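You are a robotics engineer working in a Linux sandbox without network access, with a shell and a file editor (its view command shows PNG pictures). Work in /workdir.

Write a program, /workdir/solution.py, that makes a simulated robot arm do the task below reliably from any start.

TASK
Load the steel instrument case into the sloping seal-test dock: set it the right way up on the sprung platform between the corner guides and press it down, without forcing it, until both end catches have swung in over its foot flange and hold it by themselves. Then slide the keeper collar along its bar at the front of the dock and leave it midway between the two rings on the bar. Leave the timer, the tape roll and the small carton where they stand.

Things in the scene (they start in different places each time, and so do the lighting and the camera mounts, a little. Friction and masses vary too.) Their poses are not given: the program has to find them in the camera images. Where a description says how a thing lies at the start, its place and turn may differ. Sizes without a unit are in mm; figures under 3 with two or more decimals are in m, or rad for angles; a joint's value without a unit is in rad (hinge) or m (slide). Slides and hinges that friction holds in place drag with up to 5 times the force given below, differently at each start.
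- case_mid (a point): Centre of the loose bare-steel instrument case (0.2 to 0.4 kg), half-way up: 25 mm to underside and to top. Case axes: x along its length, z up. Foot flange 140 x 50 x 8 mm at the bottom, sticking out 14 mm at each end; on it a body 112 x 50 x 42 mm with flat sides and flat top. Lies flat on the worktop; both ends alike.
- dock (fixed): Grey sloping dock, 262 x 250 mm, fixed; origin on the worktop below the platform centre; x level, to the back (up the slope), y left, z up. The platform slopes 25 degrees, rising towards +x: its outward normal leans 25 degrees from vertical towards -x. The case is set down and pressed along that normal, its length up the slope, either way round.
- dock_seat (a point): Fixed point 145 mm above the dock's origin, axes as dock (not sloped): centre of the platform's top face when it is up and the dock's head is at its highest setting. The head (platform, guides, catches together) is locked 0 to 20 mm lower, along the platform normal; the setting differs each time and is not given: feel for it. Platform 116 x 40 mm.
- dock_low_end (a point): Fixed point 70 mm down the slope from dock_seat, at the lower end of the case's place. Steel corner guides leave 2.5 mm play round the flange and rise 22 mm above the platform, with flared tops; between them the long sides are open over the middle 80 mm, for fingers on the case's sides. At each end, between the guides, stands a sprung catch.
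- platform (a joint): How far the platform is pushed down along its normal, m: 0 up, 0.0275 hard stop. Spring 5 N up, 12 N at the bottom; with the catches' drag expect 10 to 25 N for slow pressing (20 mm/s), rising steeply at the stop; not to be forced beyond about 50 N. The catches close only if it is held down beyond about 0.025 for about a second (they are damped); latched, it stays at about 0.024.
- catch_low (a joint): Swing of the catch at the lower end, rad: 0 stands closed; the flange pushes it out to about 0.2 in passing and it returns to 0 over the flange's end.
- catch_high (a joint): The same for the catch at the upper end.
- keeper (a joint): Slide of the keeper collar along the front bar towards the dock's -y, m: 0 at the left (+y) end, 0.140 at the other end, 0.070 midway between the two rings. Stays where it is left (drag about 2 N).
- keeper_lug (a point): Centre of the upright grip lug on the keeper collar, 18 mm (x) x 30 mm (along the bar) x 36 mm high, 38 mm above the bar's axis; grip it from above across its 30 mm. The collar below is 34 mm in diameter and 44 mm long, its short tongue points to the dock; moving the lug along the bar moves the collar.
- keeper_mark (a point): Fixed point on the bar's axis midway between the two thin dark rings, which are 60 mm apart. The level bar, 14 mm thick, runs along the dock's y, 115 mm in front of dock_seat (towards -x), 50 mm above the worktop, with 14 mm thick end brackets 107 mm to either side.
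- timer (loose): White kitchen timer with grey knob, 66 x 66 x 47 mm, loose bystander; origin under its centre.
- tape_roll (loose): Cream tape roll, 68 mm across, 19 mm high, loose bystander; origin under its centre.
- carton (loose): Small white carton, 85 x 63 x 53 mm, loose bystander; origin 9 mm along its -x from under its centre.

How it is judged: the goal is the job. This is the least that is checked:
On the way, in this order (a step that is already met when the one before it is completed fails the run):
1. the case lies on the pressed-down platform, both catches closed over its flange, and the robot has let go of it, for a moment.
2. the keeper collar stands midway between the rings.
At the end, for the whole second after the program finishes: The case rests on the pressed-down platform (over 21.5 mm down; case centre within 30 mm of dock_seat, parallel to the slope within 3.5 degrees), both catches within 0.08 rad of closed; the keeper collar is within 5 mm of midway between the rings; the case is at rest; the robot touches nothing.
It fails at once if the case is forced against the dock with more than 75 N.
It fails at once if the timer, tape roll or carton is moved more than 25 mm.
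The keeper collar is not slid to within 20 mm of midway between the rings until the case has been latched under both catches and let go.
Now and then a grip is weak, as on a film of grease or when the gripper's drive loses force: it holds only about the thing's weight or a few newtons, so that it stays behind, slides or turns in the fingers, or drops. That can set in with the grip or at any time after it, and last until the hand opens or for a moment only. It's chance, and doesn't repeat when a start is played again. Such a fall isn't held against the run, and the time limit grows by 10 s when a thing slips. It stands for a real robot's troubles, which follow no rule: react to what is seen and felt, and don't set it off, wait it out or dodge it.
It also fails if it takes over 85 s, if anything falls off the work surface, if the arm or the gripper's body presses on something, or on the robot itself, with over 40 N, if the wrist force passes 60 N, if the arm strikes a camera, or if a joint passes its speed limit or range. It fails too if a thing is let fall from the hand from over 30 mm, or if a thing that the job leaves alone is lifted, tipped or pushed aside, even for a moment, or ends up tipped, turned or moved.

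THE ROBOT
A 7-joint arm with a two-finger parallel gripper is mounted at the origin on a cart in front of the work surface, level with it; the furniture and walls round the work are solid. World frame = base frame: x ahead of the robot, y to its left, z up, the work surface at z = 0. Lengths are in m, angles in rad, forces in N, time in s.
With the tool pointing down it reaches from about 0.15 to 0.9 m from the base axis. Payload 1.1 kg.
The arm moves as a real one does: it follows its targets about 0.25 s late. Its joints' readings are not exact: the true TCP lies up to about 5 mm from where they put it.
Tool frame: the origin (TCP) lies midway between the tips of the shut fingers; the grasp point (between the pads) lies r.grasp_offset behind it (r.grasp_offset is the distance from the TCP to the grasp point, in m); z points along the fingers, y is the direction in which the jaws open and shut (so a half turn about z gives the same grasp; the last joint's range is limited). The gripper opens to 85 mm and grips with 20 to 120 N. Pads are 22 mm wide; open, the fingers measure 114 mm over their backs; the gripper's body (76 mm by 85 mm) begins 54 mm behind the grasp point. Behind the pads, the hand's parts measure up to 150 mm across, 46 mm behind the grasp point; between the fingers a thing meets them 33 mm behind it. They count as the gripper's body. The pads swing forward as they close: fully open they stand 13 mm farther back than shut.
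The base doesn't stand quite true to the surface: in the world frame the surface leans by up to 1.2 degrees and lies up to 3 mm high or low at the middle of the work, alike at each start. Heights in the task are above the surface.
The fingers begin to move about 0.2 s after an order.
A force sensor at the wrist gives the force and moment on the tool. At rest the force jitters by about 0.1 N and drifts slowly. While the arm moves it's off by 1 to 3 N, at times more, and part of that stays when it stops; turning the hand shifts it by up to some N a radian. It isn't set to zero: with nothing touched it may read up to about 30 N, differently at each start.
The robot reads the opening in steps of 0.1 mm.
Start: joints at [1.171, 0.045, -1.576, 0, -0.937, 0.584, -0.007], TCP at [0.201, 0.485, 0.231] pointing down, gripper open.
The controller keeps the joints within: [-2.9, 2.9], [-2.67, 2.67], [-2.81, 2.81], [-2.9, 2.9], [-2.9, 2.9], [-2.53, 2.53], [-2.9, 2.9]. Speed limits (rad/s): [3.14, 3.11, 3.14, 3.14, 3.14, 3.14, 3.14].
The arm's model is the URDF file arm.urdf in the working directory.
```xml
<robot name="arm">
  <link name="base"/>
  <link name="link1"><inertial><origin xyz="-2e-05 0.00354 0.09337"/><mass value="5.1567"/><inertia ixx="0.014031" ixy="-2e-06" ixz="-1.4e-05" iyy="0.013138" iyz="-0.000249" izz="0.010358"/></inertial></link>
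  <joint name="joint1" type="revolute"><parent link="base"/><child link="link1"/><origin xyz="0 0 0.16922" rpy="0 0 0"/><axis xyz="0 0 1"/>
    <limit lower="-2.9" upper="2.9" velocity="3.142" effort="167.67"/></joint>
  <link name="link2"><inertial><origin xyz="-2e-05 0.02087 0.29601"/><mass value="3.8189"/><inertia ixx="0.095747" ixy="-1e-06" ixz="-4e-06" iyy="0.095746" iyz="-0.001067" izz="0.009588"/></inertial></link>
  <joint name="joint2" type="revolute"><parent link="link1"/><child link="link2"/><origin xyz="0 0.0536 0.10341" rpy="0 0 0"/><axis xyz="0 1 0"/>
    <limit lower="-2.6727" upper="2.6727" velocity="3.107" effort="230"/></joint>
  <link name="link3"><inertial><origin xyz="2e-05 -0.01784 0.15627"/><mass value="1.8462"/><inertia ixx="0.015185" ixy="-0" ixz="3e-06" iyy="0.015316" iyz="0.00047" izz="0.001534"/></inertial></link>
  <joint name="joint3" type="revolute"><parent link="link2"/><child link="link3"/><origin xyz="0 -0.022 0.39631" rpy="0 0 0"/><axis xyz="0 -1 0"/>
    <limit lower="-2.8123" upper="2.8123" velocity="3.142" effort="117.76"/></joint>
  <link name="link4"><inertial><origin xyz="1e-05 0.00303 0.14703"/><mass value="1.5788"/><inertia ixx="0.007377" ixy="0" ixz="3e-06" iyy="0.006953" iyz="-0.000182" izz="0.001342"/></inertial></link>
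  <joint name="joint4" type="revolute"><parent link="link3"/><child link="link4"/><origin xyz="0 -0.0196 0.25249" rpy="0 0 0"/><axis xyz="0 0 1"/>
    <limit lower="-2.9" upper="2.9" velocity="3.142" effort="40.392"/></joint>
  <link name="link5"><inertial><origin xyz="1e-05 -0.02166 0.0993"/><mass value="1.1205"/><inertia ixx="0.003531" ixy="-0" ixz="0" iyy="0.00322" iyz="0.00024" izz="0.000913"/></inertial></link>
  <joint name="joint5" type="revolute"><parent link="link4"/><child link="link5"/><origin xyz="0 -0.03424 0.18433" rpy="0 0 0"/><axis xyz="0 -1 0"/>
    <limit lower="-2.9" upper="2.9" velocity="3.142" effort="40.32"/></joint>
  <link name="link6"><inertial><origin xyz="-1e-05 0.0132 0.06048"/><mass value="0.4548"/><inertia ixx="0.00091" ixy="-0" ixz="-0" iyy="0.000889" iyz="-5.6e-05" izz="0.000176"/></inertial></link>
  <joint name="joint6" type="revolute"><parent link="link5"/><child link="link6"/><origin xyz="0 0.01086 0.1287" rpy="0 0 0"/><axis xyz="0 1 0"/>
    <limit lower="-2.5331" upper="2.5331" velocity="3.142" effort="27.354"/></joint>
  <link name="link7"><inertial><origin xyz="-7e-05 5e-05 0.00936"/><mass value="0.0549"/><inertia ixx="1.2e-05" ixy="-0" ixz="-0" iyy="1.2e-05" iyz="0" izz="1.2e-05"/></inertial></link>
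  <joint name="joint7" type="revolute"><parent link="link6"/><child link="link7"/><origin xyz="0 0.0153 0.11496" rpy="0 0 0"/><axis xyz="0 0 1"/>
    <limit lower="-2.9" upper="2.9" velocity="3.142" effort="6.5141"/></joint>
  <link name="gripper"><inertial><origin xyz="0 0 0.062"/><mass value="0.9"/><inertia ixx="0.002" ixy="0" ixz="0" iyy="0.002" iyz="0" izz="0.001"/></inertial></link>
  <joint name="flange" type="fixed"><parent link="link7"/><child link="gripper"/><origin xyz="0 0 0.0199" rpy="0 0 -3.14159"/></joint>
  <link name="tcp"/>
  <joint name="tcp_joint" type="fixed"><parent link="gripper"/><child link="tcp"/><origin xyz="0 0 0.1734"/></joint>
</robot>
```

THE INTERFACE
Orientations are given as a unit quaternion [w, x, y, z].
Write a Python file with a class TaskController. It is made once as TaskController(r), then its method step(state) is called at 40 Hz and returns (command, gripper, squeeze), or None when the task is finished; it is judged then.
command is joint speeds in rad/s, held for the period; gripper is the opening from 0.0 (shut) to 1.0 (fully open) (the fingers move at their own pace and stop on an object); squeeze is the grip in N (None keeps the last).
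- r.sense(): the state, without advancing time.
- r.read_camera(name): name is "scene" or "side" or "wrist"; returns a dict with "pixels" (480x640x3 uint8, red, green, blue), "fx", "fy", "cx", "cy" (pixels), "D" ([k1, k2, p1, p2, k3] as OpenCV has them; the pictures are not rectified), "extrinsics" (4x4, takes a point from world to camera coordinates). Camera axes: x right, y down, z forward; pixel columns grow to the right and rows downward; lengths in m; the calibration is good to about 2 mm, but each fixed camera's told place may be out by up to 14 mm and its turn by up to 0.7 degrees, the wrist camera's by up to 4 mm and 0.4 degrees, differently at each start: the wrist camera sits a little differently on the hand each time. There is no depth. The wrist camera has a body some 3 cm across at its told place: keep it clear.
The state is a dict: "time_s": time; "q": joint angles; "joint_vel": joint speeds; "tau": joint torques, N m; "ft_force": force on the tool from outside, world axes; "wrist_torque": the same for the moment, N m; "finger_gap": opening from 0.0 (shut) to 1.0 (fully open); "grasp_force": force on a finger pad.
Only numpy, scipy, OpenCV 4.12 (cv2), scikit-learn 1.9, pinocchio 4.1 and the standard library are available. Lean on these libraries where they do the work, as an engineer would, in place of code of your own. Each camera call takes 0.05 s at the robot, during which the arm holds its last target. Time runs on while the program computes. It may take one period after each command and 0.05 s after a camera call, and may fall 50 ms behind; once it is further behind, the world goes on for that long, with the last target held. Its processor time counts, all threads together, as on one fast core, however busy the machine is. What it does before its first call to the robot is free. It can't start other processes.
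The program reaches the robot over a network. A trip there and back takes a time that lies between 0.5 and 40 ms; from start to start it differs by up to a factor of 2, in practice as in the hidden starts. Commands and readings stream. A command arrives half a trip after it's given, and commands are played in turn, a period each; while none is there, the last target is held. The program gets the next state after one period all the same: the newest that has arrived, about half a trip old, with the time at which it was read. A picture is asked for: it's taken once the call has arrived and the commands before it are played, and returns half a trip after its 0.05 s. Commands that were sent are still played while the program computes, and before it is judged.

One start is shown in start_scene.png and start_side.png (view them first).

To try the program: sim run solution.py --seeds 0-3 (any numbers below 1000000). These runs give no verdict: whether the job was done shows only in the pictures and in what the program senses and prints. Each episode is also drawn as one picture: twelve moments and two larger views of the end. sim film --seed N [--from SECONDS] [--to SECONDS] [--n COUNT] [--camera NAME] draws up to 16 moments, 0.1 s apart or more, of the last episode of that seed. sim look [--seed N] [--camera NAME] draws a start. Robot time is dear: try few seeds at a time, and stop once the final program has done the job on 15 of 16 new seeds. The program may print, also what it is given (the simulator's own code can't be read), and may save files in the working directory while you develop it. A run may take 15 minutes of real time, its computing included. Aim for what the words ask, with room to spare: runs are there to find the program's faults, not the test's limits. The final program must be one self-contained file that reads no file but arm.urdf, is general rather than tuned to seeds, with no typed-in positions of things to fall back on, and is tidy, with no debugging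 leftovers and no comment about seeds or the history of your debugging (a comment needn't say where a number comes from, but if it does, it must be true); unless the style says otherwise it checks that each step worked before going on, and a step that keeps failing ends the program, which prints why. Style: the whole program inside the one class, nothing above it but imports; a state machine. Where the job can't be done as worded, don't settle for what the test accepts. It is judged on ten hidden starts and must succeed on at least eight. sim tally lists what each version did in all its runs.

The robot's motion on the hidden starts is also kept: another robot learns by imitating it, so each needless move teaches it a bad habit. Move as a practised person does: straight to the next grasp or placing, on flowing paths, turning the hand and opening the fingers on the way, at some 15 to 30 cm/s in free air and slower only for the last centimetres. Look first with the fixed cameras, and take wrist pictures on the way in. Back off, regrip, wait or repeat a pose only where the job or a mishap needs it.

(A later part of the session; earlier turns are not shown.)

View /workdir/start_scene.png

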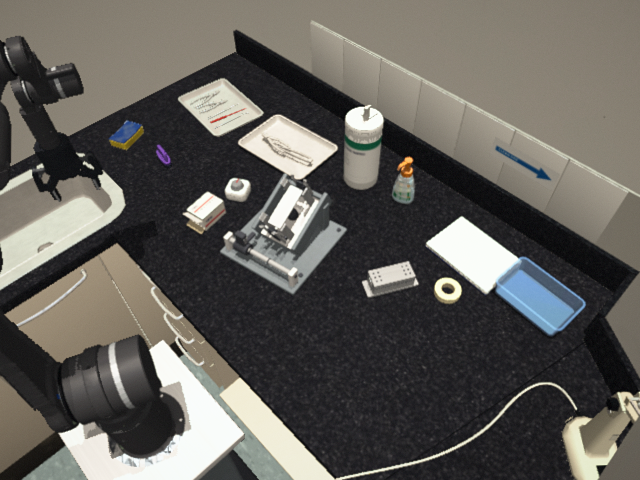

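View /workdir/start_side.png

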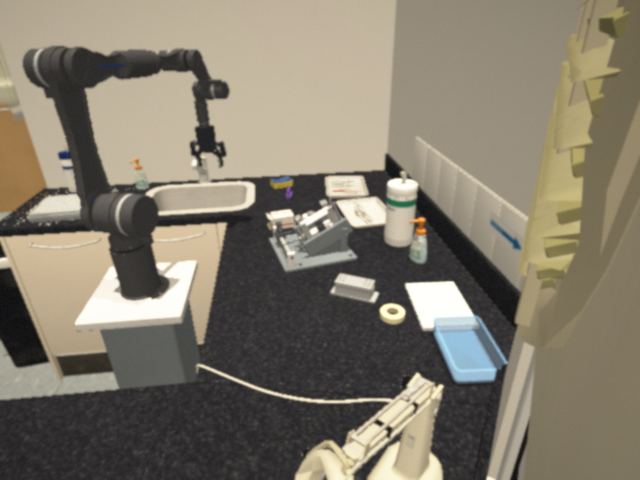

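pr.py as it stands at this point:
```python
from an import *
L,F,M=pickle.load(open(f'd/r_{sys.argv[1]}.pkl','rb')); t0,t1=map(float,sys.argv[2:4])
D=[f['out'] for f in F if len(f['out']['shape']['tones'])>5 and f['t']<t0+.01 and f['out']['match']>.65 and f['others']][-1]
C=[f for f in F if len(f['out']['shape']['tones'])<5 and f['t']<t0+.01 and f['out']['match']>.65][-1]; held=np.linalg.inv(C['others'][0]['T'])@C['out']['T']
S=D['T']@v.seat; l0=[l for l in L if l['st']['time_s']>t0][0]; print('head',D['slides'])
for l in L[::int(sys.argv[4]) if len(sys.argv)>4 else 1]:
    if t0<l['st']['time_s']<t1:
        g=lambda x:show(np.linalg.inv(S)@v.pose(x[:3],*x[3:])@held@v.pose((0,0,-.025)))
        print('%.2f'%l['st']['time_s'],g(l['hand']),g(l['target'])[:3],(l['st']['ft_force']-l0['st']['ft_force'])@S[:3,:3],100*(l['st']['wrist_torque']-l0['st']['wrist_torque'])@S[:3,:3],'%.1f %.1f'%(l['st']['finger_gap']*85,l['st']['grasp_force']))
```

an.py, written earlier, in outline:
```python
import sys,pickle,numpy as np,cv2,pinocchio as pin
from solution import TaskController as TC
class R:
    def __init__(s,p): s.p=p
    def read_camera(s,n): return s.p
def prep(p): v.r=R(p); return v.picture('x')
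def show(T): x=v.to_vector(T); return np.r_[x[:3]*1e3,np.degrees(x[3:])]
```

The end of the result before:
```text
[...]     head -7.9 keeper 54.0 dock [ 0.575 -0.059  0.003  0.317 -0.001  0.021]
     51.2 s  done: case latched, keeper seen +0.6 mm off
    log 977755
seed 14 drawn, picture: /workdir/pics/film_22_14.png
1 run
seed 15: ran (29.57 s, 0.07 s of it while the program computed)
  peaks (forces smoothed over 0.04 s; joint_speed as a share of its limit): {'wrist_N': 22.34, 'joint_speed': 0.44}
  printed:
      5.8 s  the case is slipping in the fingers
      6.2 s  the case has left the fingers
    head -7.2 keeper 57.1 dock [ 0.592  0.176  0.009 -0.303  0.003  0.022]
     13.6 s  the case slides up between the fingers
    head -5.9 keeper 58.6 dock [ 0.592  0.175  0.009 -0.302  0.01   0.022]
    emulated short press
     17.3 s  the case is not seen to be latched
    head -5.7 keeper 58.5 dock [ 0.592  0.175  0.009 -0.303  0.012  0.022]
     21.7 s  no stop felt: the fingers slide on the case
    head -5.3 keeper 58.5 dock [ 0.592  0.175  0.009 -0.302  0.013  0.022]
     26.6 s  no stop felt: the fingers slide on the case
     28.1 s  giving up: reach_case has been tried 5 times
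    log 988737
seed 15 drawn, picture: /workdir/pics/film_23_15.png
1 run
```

```bash
cd /workdir; python an.py 988737 f | grep -v "m0.[0-6]" | cut -c1-175 | awk 'NR==1||($1>13&&$1<24)'; python pr.py 988737 19 22 4;  python an.py 977755 t 24.5 27
```

View /workdir/pics/film_22_14.png

```text
survey@0.0 reach_case@0.2 grip_case@4.7 carry@5.2 put_back@5.8 find_case@6.2 reach_case@7.4 grip_case@8.4 carry@8.8 press@12.2 find_case@13.6 reach_case@15.0 grip_case@15.9 pr
13.6 case [589.3 174.7 157.3 -18.  -24.2   1.6]  m0.95 s6.0 cpu16 inhand [-3.3  4.1  4.2 -0.3  1.2  0.4] indock [-1.1  0.7  4.4 -0.1  0.6  0.2]
15.0 dock [591.5 175.6   8.5 -17.3   0.3   1.3] [-6.3 58.6] m0.93 s1.1 cpu7 
15.0 case [521.2 196.8 124.7 -17.9 -24.    1.6]  m0.98 s6.0 cpu8 inhand [-81.    5.  -37.2  -0.2   1.4   0.5] indock [-79.5   1.8   4.8  -0.1   0.7   0.2]
15.0 case [502.5 201.1 175.7 -14.1  48.9   4.5]  m1.00 s6.0 cpu4 inhand [-76.5   4.5  17.1   4.9  74.3   6.3] indock [-75.6   1.5  59.2   4.1  73.6   5.2]
15.0 case [589.  174.7 156.7 162.1  23.9  -1.3]  m1.00 s12.0 cpu8 inhand [ -2.9   4.6 -38.9 179.8  -1.4  -0.1] indock [  -1.3    1.6    4.1 -180.    -0.7    0.1]
15.0 case [552.2 189.  115.9 166.2 -48.7  -5.1]  m0.94 s5.8 cpu8 inhand [ -55.9    6.6  -58.9 -174.4  -74.    -7.3] indock [ -54.2    3.4  -16.6 -175.3  -73.4   -6.2]
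15.0 case [589.  174.7 156.7 -17.9 -23.9   1.3]  m1.00 s12.0 cpu7 inhand [ -2.9   4.6 -38.9  -0.2   1.4   0.1] indock [-1.3  1.6  4.1  0.   0.7 -0.1]
15.0 case [574.8 179.4 173.6 -17.4   3.4   2.3]  m0.70 s6.1 cpu8 inhand [ -9.2   5.1 -17.2  -0.2  28.8   1.2] indock [-7.9  2.2 25.7 -0.1 28.   0.9]
15.1 dock [591.4 175.6   8.6 -17.3   0.5   1.3] [-6.1 58.7] m0.96 s1.1 cpu11 
15.1 case [589.  174.7 156.7 -17.9 -23.9   1.3]  m1.00 s12.0 cpu16 inhand [ -2.8   4.6 -39.3  -0.2   1.4   0.1] indock [-1.5  1.7  4.1 -0.   0.6 -0.1]
16.4 case [590.9 175.4 154.5 -18.2 -23.9   1.3]  m0.93 s6.0 cpu16 inhand [-0.1  4.2  9.3 -0.3  0.1  0.3] indock [-1.   2.8  1.5 -0.3  0.7 -0.2]
16.4 dock [592.2 175.1   8.7 -17.3   0.6   1.3] [-5.9 58.6] m0.94 s0.0 cpu16 
16.4 case [590.9 175.4 154.3 -18.2 -23.9   1.3]  m0.95 s6.0 cpu19 inhand [-0.1  4.2  9.2 -0.3  0.   0.3] indock [-2.3  3.1  1.7 -0.3  0.5 -0.3]
17.3 dock [591.2 176.   11.3 -17.3   0.6   1.3] [-5.8 58.6] m0.98 s0.6 cpu11 
17.3 case [588.9 175.6 157.  -17.9 -23.9   1.2]  m0.71 s7.5 cpu11 inhand [  0.6   5.3 -17.4  -0.1  -0.1   0.5] indock [-3.   2.1  2.1 -0.   0.5 -0.2]
18.0 dock [591.6 175.1   8.9 -17.3   0.6   1.2] [-5.8 58.5] m0.95 s1.4 cpu8 
18.0 case [500.8 201.9 162.7 -19.9  35.7  -5.9]  m0.88 s6.0 cpu8 inhand [-59.7 -12.1 -23.6  -4.5  56.6  -9. ] indock [-84.    1.9  47.8  -5.6  60.  -10.2]
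18.0 case [589.3 175.  156.6 162.1  24.2  -1.3]  m1.00 s12.0 cpu7 inhand [ 24.5 -11.3 -62.5 179.9   3.2  -0.3] indock [ -2.2   2.5   4.  180.   -0.2   0. ]
18.0 case [561.8 181.1 117.1 160.9 -34.2   3.9]  m1.00 s6.0 cpu11 inhand [-15.9 -14.4 -89.2 176.7 -55.1   6.4] indock [-44.1  -0.8 -20.3 175.9 -58.5   7.4]
18.0 case [589.3 175.  156.6 -17.9 -24.2   1.3]  m1.00 s12.0 cpu11 inhand [ 24.5 -11.3 -62.5  -0.1  -3.2   0.3] indock [-2.2  2.5  4.  -0.   0.2 -0.1]
18.0 case [656.9 152.7 187.4 162.2  23.3  -0.1]  m1.00 s6.0 cpu7 inhand [ 102.   -11.9  -59.2 -180.     2.4    0.8] indock [  75.3    2.     2.7 -179.9   -1.     1.2]
18.0 case [652.3 150.9 176.1 161.5   7.8   6. ]  m0.98 s6.0 cpu7 inhand [ 94.3 -15.2 -68.3 179.  -13.2   7.3] indock [ 67.1  -1.4  -5.9 179.  -16.5   7.7]
18.1 dock [591.5 175.1   8.6 -17.4   0.6   1.2] [-5.8 58.5] m0.97 s1.4 cpu12 
18.1 case [589.3 175.  156.6 -17.9 -24.2   1.3]  m1.00 s12.0 cpu8 inhand [ 24.5 -11.4 -62.8  -0.1  -3.2   0.3] indock [-2.2  2.5  4.3 -0.   0.2 -0. ]
19.5 case [590.8 175.4 154.6 -18.2 -23.9   1.3]  m0.95 s6.0 cpu8 inhand [-0.4  4.2  9.7 -0.3  0.2  0.3] indock [-1.8  3.3  1.9 -0.3  0.4 -0.2]
19.5 dock [592.1 175.1   8.7 -17.3   0.7   1.2] [-5.7 58.5] m0.94 s0.0 cpu8 
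19.5 case [590.8 175.4 154.5 -18.2 -23.9   1.2]  m0.95 s6.0 cpu12 inhand [-0.5  4.2  9.7 -0.4  0.3  0.2] indock [-2.5  3.   1.9 -0.3  0.4 -0.2]
23.2 dock [591.6 175.5   8.9 -17.3   0.7   1.3] [-5.3 58.5] m0.99 s1.0 cpu16 
23.2 case [520.4 193.9 124.7 -17.8 -24.    1.1]  m0.98 s6.0 cpu11 inhand [-81.9   3.5 -36.1  -0.2   0.7   0.1] indock [-80.6  -1.1   4.4   0.1   0.3  -0.2]
23.2 case [502.3 198.4 177.8 -14.4  51.5   4.1]  m0.98 s6.0 cpu8 inhand [-76.6   3.3  19.9   4.1  76.1   5.4] indock [-75.6  -1.   60.4   3.5  75.8   4.4]
23.2 case [588.3 172.1 156.6 162.1  23.9  -1.3]  m1.00 s12.0 cpu7 inhand [ -3.8   3.2 -36.9 179.7  -0.7  -0.1] indock [  -2.5   -1.     4.1 -180.    -0.4    0.1]
23.2 case [549.4 186.4 116.4 165.6 -51.4  -4.1]  m1.00 s6.0 cpu8 inhand [ -58.1    4.7  -56.1 -175.9  -76.    -5.4] indock [ -56.7    0.1  -15.5 -176.5  -75.7   -4.4]
23.2 case [588.3 172.1 156.6 -17.9 -23.9   1.3]  m1.00 s12.0 cpu7 inhand [ -3.8   3.2 -36.9  -0.3   0.7   0.1] indock [-2.5 -1.   4.1  0.   0.4 -0.1]
23.2 case [572.3 177.1 177.5 -16.6   7.8   3.2]  m0.79 s6.2 cpu8 inhand [-10.3   3.5 -10.9   0.5  32.4   2.5] indock [-9.2 -0.6 30.1  0.7 32.1  2.2]
23.3 dock [591.6 175.5   9.  -17.3   0.8   1.3] [-5.3 58.5] m1.00 s1.0 cpu8 
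23.3 case [588.3 172.1 156.6 -17.9 -23.9   1.3]  m1.00 s12.0 cpu7 inhand [ -3.7   3.2 -37.3  -0.3   0.7   0.2] indock [-2.6 -0.9  4.1  0.   0.3 -0.1]
head [-0.   0.1]
19.04 [ 23.6  -8.6 -78.1  -0.1  -2.9   0.2] [ 23.3  -8.9 -96.5] [0.1 0.  0.2] [ 0.7 -0.   0.8] 70.0 0.0
19.14 [ 23.7  -8.7 -86.1  -0.1  -3.    0.2] [ 23.3  -8.9 -96.5] [0.1 0.5 0.4] [-0.9  0.1 -1.4] 70.0 0.0
19.24 [ 23.8  -8.6 -91.2  -0.1  -3.    0.3] [ 23.3  -8.9 -96.5] [0.1 0.2 0.5] [ 0.4  0.  -0.4] 70.0 0.0
19.34 [ 24.   -8.5 -93.7  -0.1  -3.    0.3] [ 23.3  -8.9 -96.5] [0.1 0.7 0.6] [-0.1 -0.9  0.1] 67.6 0.0
19.44 [ 24.1 -10.5 -94.8  -0.1  -3.    0.1] [ 23.3  -8.9 -96.5] [  3.9 -16.3   6.7] [-337.1  -74.5   13.9] 53.4 9.0
19.54 [ 24.2 -13.  -95.5   0.   -3.   -0.2] [ 27.5 -15.5 -96.8] [ 0.4 -4.9  4. ] [-103.9   -1.9    0.1] 48.8 75.0
19.79 [ 24.2 -13.  -95.7   0.   -3.   -0.2] [ 27.5 -15.6 -98.8] [ 0.4 -5.6  4.3] [-111.3   -7.4    1.2] 48.8 75.0
19.89 [ 24.9 -12.8 -96.6   0.   -3.1  -0. ] [  27.5  -15.6 -100.8] [-2.5 -0.7  4.2] [-16.9  55.7  -5.7] 48.8 75.1
19.99 [ 25.9 -12.8 -97.9   0.1  -3.2   0.1] [  27.5  -15.6 -102.8] [-2.8  1.4  4.8] [22.6 74.3 -0.6] 48.8 75.1
20.09 [ 26.7 -13.2 -98.7   0.1  -3.3   0.2] [  27.5  -15.6 -104.8] [-2.8  1.4  4.8] [22.9 83.4 -1. ] 48.8 75.1
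20.19 [ 27.7 -13.8 -99.7   0.1  -3.4   0.2] [  27.5  -15.6 -106.4] [-3.   1.3  5.8] [21.9 90.  -1.4] 48.8 75.1
20.29 [  28.4  -14.2 -101.6    0.2   -3.5    0.2] [  27.5  -15.6 -106.9] [-2.7  1.5  6.5] [22.8 92.1 -2.4] 48.8 75.3
20.39 [  28.6  -14.3 -103.4    0.2   -3.5    0.2] [  27.5  -15.6 -107.4] [-2.6  1.5  6.8] [25.6 91.2 -3.4] 48.8 75.4
20.49 [  28.6  -14.3 -104.5    0.2   -3.5    0.2] [  27.5  -15.6 -107.9] [-2.5  1.4  7.4] [28.  94.3 -5.1] 48.8 75.4
20.59 [  28.6  -14.3 -105.3    0.2   -3.5    0.2] [  27.5  -15.6 -108.4] [-2.4  1.2  7.6] [25.5 95.7 -2.9] 48.8 75.5
20.69 [  28.6  -14.3 -105.9    0.2   -3.5    0.2] [  27.5  -15.6 -108.9] [-2.7  1.2  7.8] [25.2 96.8 -3.8] 48.8 75.5
20.79 [  28.6  -14.3 -106.4    0.2   -3.5    0.2] [  27.5  -15.6 -109.4] [-2.7  1.2  8. ] [24.4 97.6 -4.1] 48.8 75.5
20.89 [  28.7  -14.3 -107.     0.2   -3.5    0.2] [  27.5  -15.6 -109.9] [-2.5  1.1  7.1] [26.2 91.1 -3.9] 48.8 75.6
20.99 [  28.7  -14.3 -107.6    0.3   -3.5    0.2] [  27.5  -15.6 -110.4] [-2.4  1.4  5.9] [28.8 92.5 -4.5] 48.8 75.5
21.09 [  28.7  -14.3 -108.2    0.3   -3.5    0.2] [  27.5  -15.6 -110.9] [-2.3  1.7  5.9] [39.  92.7 -7.4] 48.8 75.5
21.19 [  28.8  -14.4 -108.9    0.3   -3.5    0.2] [  27.5  -15.6 -111.4] [-2.5  1.5  6.3] [27.3 58.8  0. ] 48.8 75.6
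21.29 [  28.9  -14.6 -109.5    0.3   -3.5    0.2] [  27.5  -15.6 -111.9] [-2.2  1.8  6.3] [33.3 48.1 -1.1] 48.8 75.6
21.39 [  28.9  -14.6 -110.1    0.3   -3.5    0.2] [  27.5  -15.6 -112.4] [-2.   1.9  6.5] [36.5 44.7  2.2] 48.8 75.6
21.49 [  28.9  -14.7 -110.6    0.3   -3.5    0.2] [  27.5  -15.6 -112.9] [-1.8  2.2  6.5] [38.9 39.5  0.5] 48.8 75.7
21.59 [  28.9  -14.7 -111.1    0.3   -3.5    0.2] [  27.5  -15.6 -113.4] [-1.4  2.2  6.6] [41.1 35.1  0.5] 48.8 75.7
21.69 [  28.8  -14.8 -111.7    0.3   -3.5    0.2] [  27.5  -15.6 -113.8] [-1.2  2.   6.9] [43.1 29.7 -0.8] 48.8 75.7
21.79 [  28.9  -14.8 -112.1    0.3   -3.5    0.2] [  27.5  -15.6 -113.8] [-1.1  2.4  6.8] [46.  24.8 -0. ] 48.8 75.7
21.89 [  28.8  -14.9 -112.6    0.3   -3.5    0.1] [  27.5  -15.6 -113.8] [-1.1  2.2  7.1] [42.9 23.2 -1.7] 48.8 75.7
21.99 [  28.5  -15.8 -113.4    0.3   -3.5    0.1] [  27.5  -15.6 -113.8] [0.5 0.5 0.7] [-0.6  1.2  0.4] 58.2 0.0
survey@0.0 reach_case@0.2 grip_case@4.7 carry@5.2 press@8.0 find_case@8.4 reach_case@10.9 grip_case@13.8 tip_case@14.2 find_case@21.1 reach_case@23.3 grip_case@25.3 tip_case@25.7 find_case@26.4 reach_case@29.0 grip_case@31.1 tip_case@31.5 find_case@37.0 reach_case@37.6 grip_case@39.0 carry@39.5 press@42.6 reach_keeper@46.8 slide_keeper@48.5 check_keeper@50.1 
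24.56 [333.5 335.9 150.1   0.8  -0.7   0.1] [ -0.6  -3.3 -50.8] [0.1 0.4 0.3] 70.0 0.0
24.63 [333.9 335.4 136.8   0.2  -0.5   0.1] [ -1.1  -2.9 -50. ] [ 0.  -0.5  0.3] 70.0 0.0
24.77 [333.3 333.7 111.3  -0.4  -0.2   0.1] [ -0.5  -1.3 -35.5] [-0.2  0.2 -0.7] 70.0 0.0
24.85 [333.  333.1 101.1  -0.5  -0.1   0. ] [ -0.2  -0.8 -34.9] [ 0.1 -0.4 -0.2] 70.0 0.0
24.93 [333.5 333.4  92.   -0.6  -0.2   0.1] [ -0.7  -1.  -33.9] [ 0.2 -0.1  0.2] 70.0 0.0
25.00 [333.7 333.5  82.7  -0.6  -0.2   0.2] [ -0.9  -1.1 -31.2] [0.6 0.4 0.6] 70.0 0.0
25.07 [333.5 333.2  73.4  -0.6  -0.2   0.2] [ -0.7  -0.9 -26.9] [ 0.6  0.  -0.4] 70.0 0.0
25.15 [333.3 333.   64.9  -0.6  -0.2   0.2] [ -0.5  -0.7 -22. ] [ 0.  -0.5 -0.3] 70.0 0.0
25.23 [333.2 332.9  57.6  -0.6  -0.2   0.1] [ -0.4  -0.5 -16.6] [-0.2 -0.1 -0.4] 70.0 0.0
25.30 [333.1 332.8  51.9  -0.6  -0.2   0.2] [ -0.3  -0.5 -10.8] [-0.   0.1 -0.3] 70.0 0.0
25.38 [333.1 332.8  47.7  -0.6  -0.2   0.2] [-0.3 -0.4 -6.6] [-0.3 -0.5 -0.5] 70.0 0.0
25.45 [333.1 332.8  45.   -0.7  -0.2   0.2] [-0.3 -0.4 -3.9] [-0.1 -0.5 -0.4] 70.0 0.0
25.52 [333.2 332.9  43.6  -0.7  -0.3   0.2] [-0.4 -0.5 -2.5] [-0.3 -0.2 -0.4] 65.4 0.0
25.60 [333.3 333.   42.9  -0.7  -0.3   0.2] [-0.5 -0.6 -1.8] [-0.4 -0.2 -0.1] 54.6 0.0
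25.68 [333.7 333.3  43.2  -0.7  -0.3   0.2] [-0.8 -0.9 -2.1] [-3.8 -2.8 21. ] 48.0 73.4
25.75 [333.7 333.3  43.2  -0.7  -0.3   0.2] [-0.9 -0.9  0.5] [-4.9 -3.3 30.4] 48.0 73.4
25.82 [333.7 333.3  43.2  -0.7  -0.3   0.2] [-0.9 -1.   7.1] [-5.  -3.4 31.4] 48.0 73.4
25.90 [333.7 333.3  43.2  -0.7  -0.3   0.2] [-0.8 -0.9 17.6] [-4.9 -3.4 30.8] 48.0 73.4
25.98 [333.7 333.3  43.4  -0.7  -0.3   0.3] [-0.8 -0.9 31.8] [-1.7 -1.   5.8] 47.9 72.7
26.05 [332.1 331.7  45.7  -0.7  -0.1   0.1] [ 0.7  0.6 46. ] [-0.3 -0.2 -3.5] 47.9 72.7
26.12 [330.1 329.8  53.5  -0.7   0.2  -0.2] [ 2.7  2.6 54.6] [-0.8 -0.7 -4.6] 47.9 72.4
26.20 [331.2 330.8  66.8  -0.7   0.   -0.1] [ 1.6  1.5 57.8] [-0.4  0.1 -3.2] 48.6 47.6
26.27 [332.9 332.4  83.   -0.7  -0.2   0.1] [-0.1 -0.1 57.8] [ 0.6  0.1 -1.2] 48.8 32.8
26.35 [334.3 333.5  99.9  -0.7  -0.4   0.4] [-1.5 -1.  56.5] [0.4 0.2 1. ] 43.4 0.0
26.43 [334.8 334.1 116.5  -0.6  -0.4   0.8] [-2.  -1.6 39.9] [0.1 0.5 1.4] 31.7 0.0
26.50 [335.  334.4 132.1  -0.7  -0.5   1.7] [-2.2 -1.9 24.3] [-0.5 -0.1  1.6] 19.6 0.0
26.57 [335.1 334.3 143.9  -0.7  -0.5   2.4] [-2.3 -1.8 12.5] [-0.6  0.   2.2] 7.6 0.0
26.65 [334.8 333.7 150.5  -0.7  -0.5   2.9] [-2.  -1.2  5.9] [-0.2  0.5  2.1] 14.6 0.0
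26.73 [334.1 333.1 153.4  -0.7  -0.4   3. ] [-1.3 -0.6  3. ] [-0.4 -0.3  1.8] 25.8 0.0
26.80 [333.5 332.7 154.6  -0.7  -0.3   3.1] [-0.7 -0.2  1.8] [-0.5 -0.3  1.6] 36.9 0.0
26.88 [333.1 332.6 155.2  -0.6  -0.2   3.1] [-0.3 -0.1  1.2] [-0.6 -0.4  1.5] 48.1 0.0
26.95 [333.  332.6 155.7  -0.6  -0.2   3.2] [-0.2 -0.1  0.7] [-0.6 -0.3  1.5] 59.2 0.0
```

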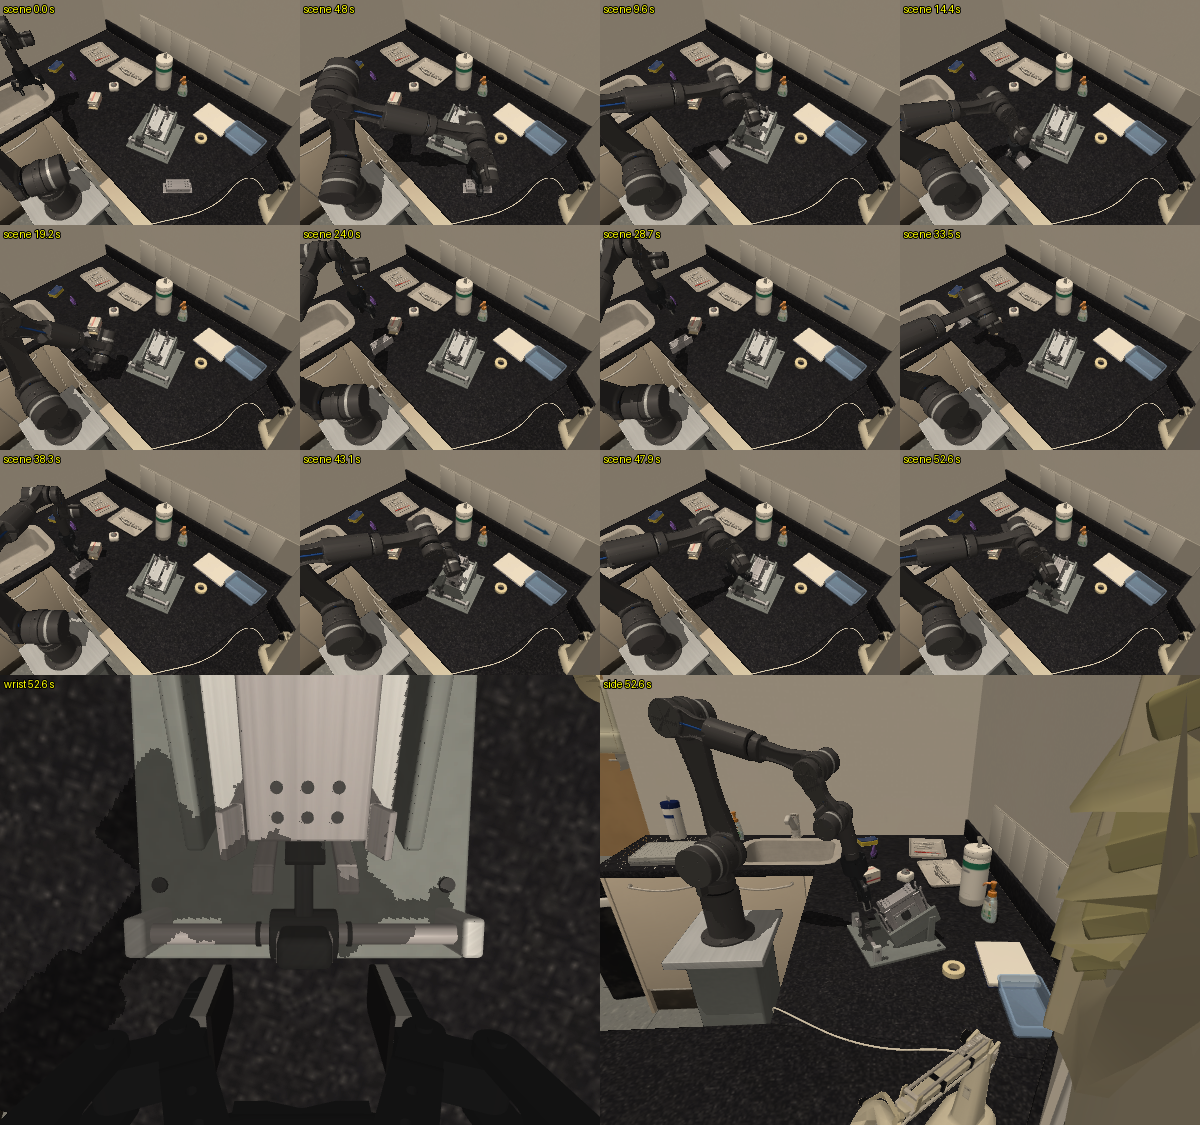

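```bash
cd /workdir; cat > t5.py <<'E'
from an import *
a=[];b=[]
for n in (977755,988737,962800,911479,895851,7,9):
    L,F,M=pickle.load(open(f'd/r_{n}.pkl','rb')); pic=prep(F[0]['pic']); a.append(v.plan_view(pic)*255)
    uv=v.project(pic,v.plan_points()); g=cv2.morphologyEx(cv2.medianBlur(pic['log'],5),cv2.MORPH_GRADIENT,np.ones((5,5))); b.append((v.sample(g,uv)>.3)*255)
cv2.imwrite('m.png',cv2.resize(np.vstack([np.hstack(a),np.hstack(b)]).astype(np.uint8),None,fx=1.6,fy=1.6))
E
python t5.py
```

View /workdir/m.png

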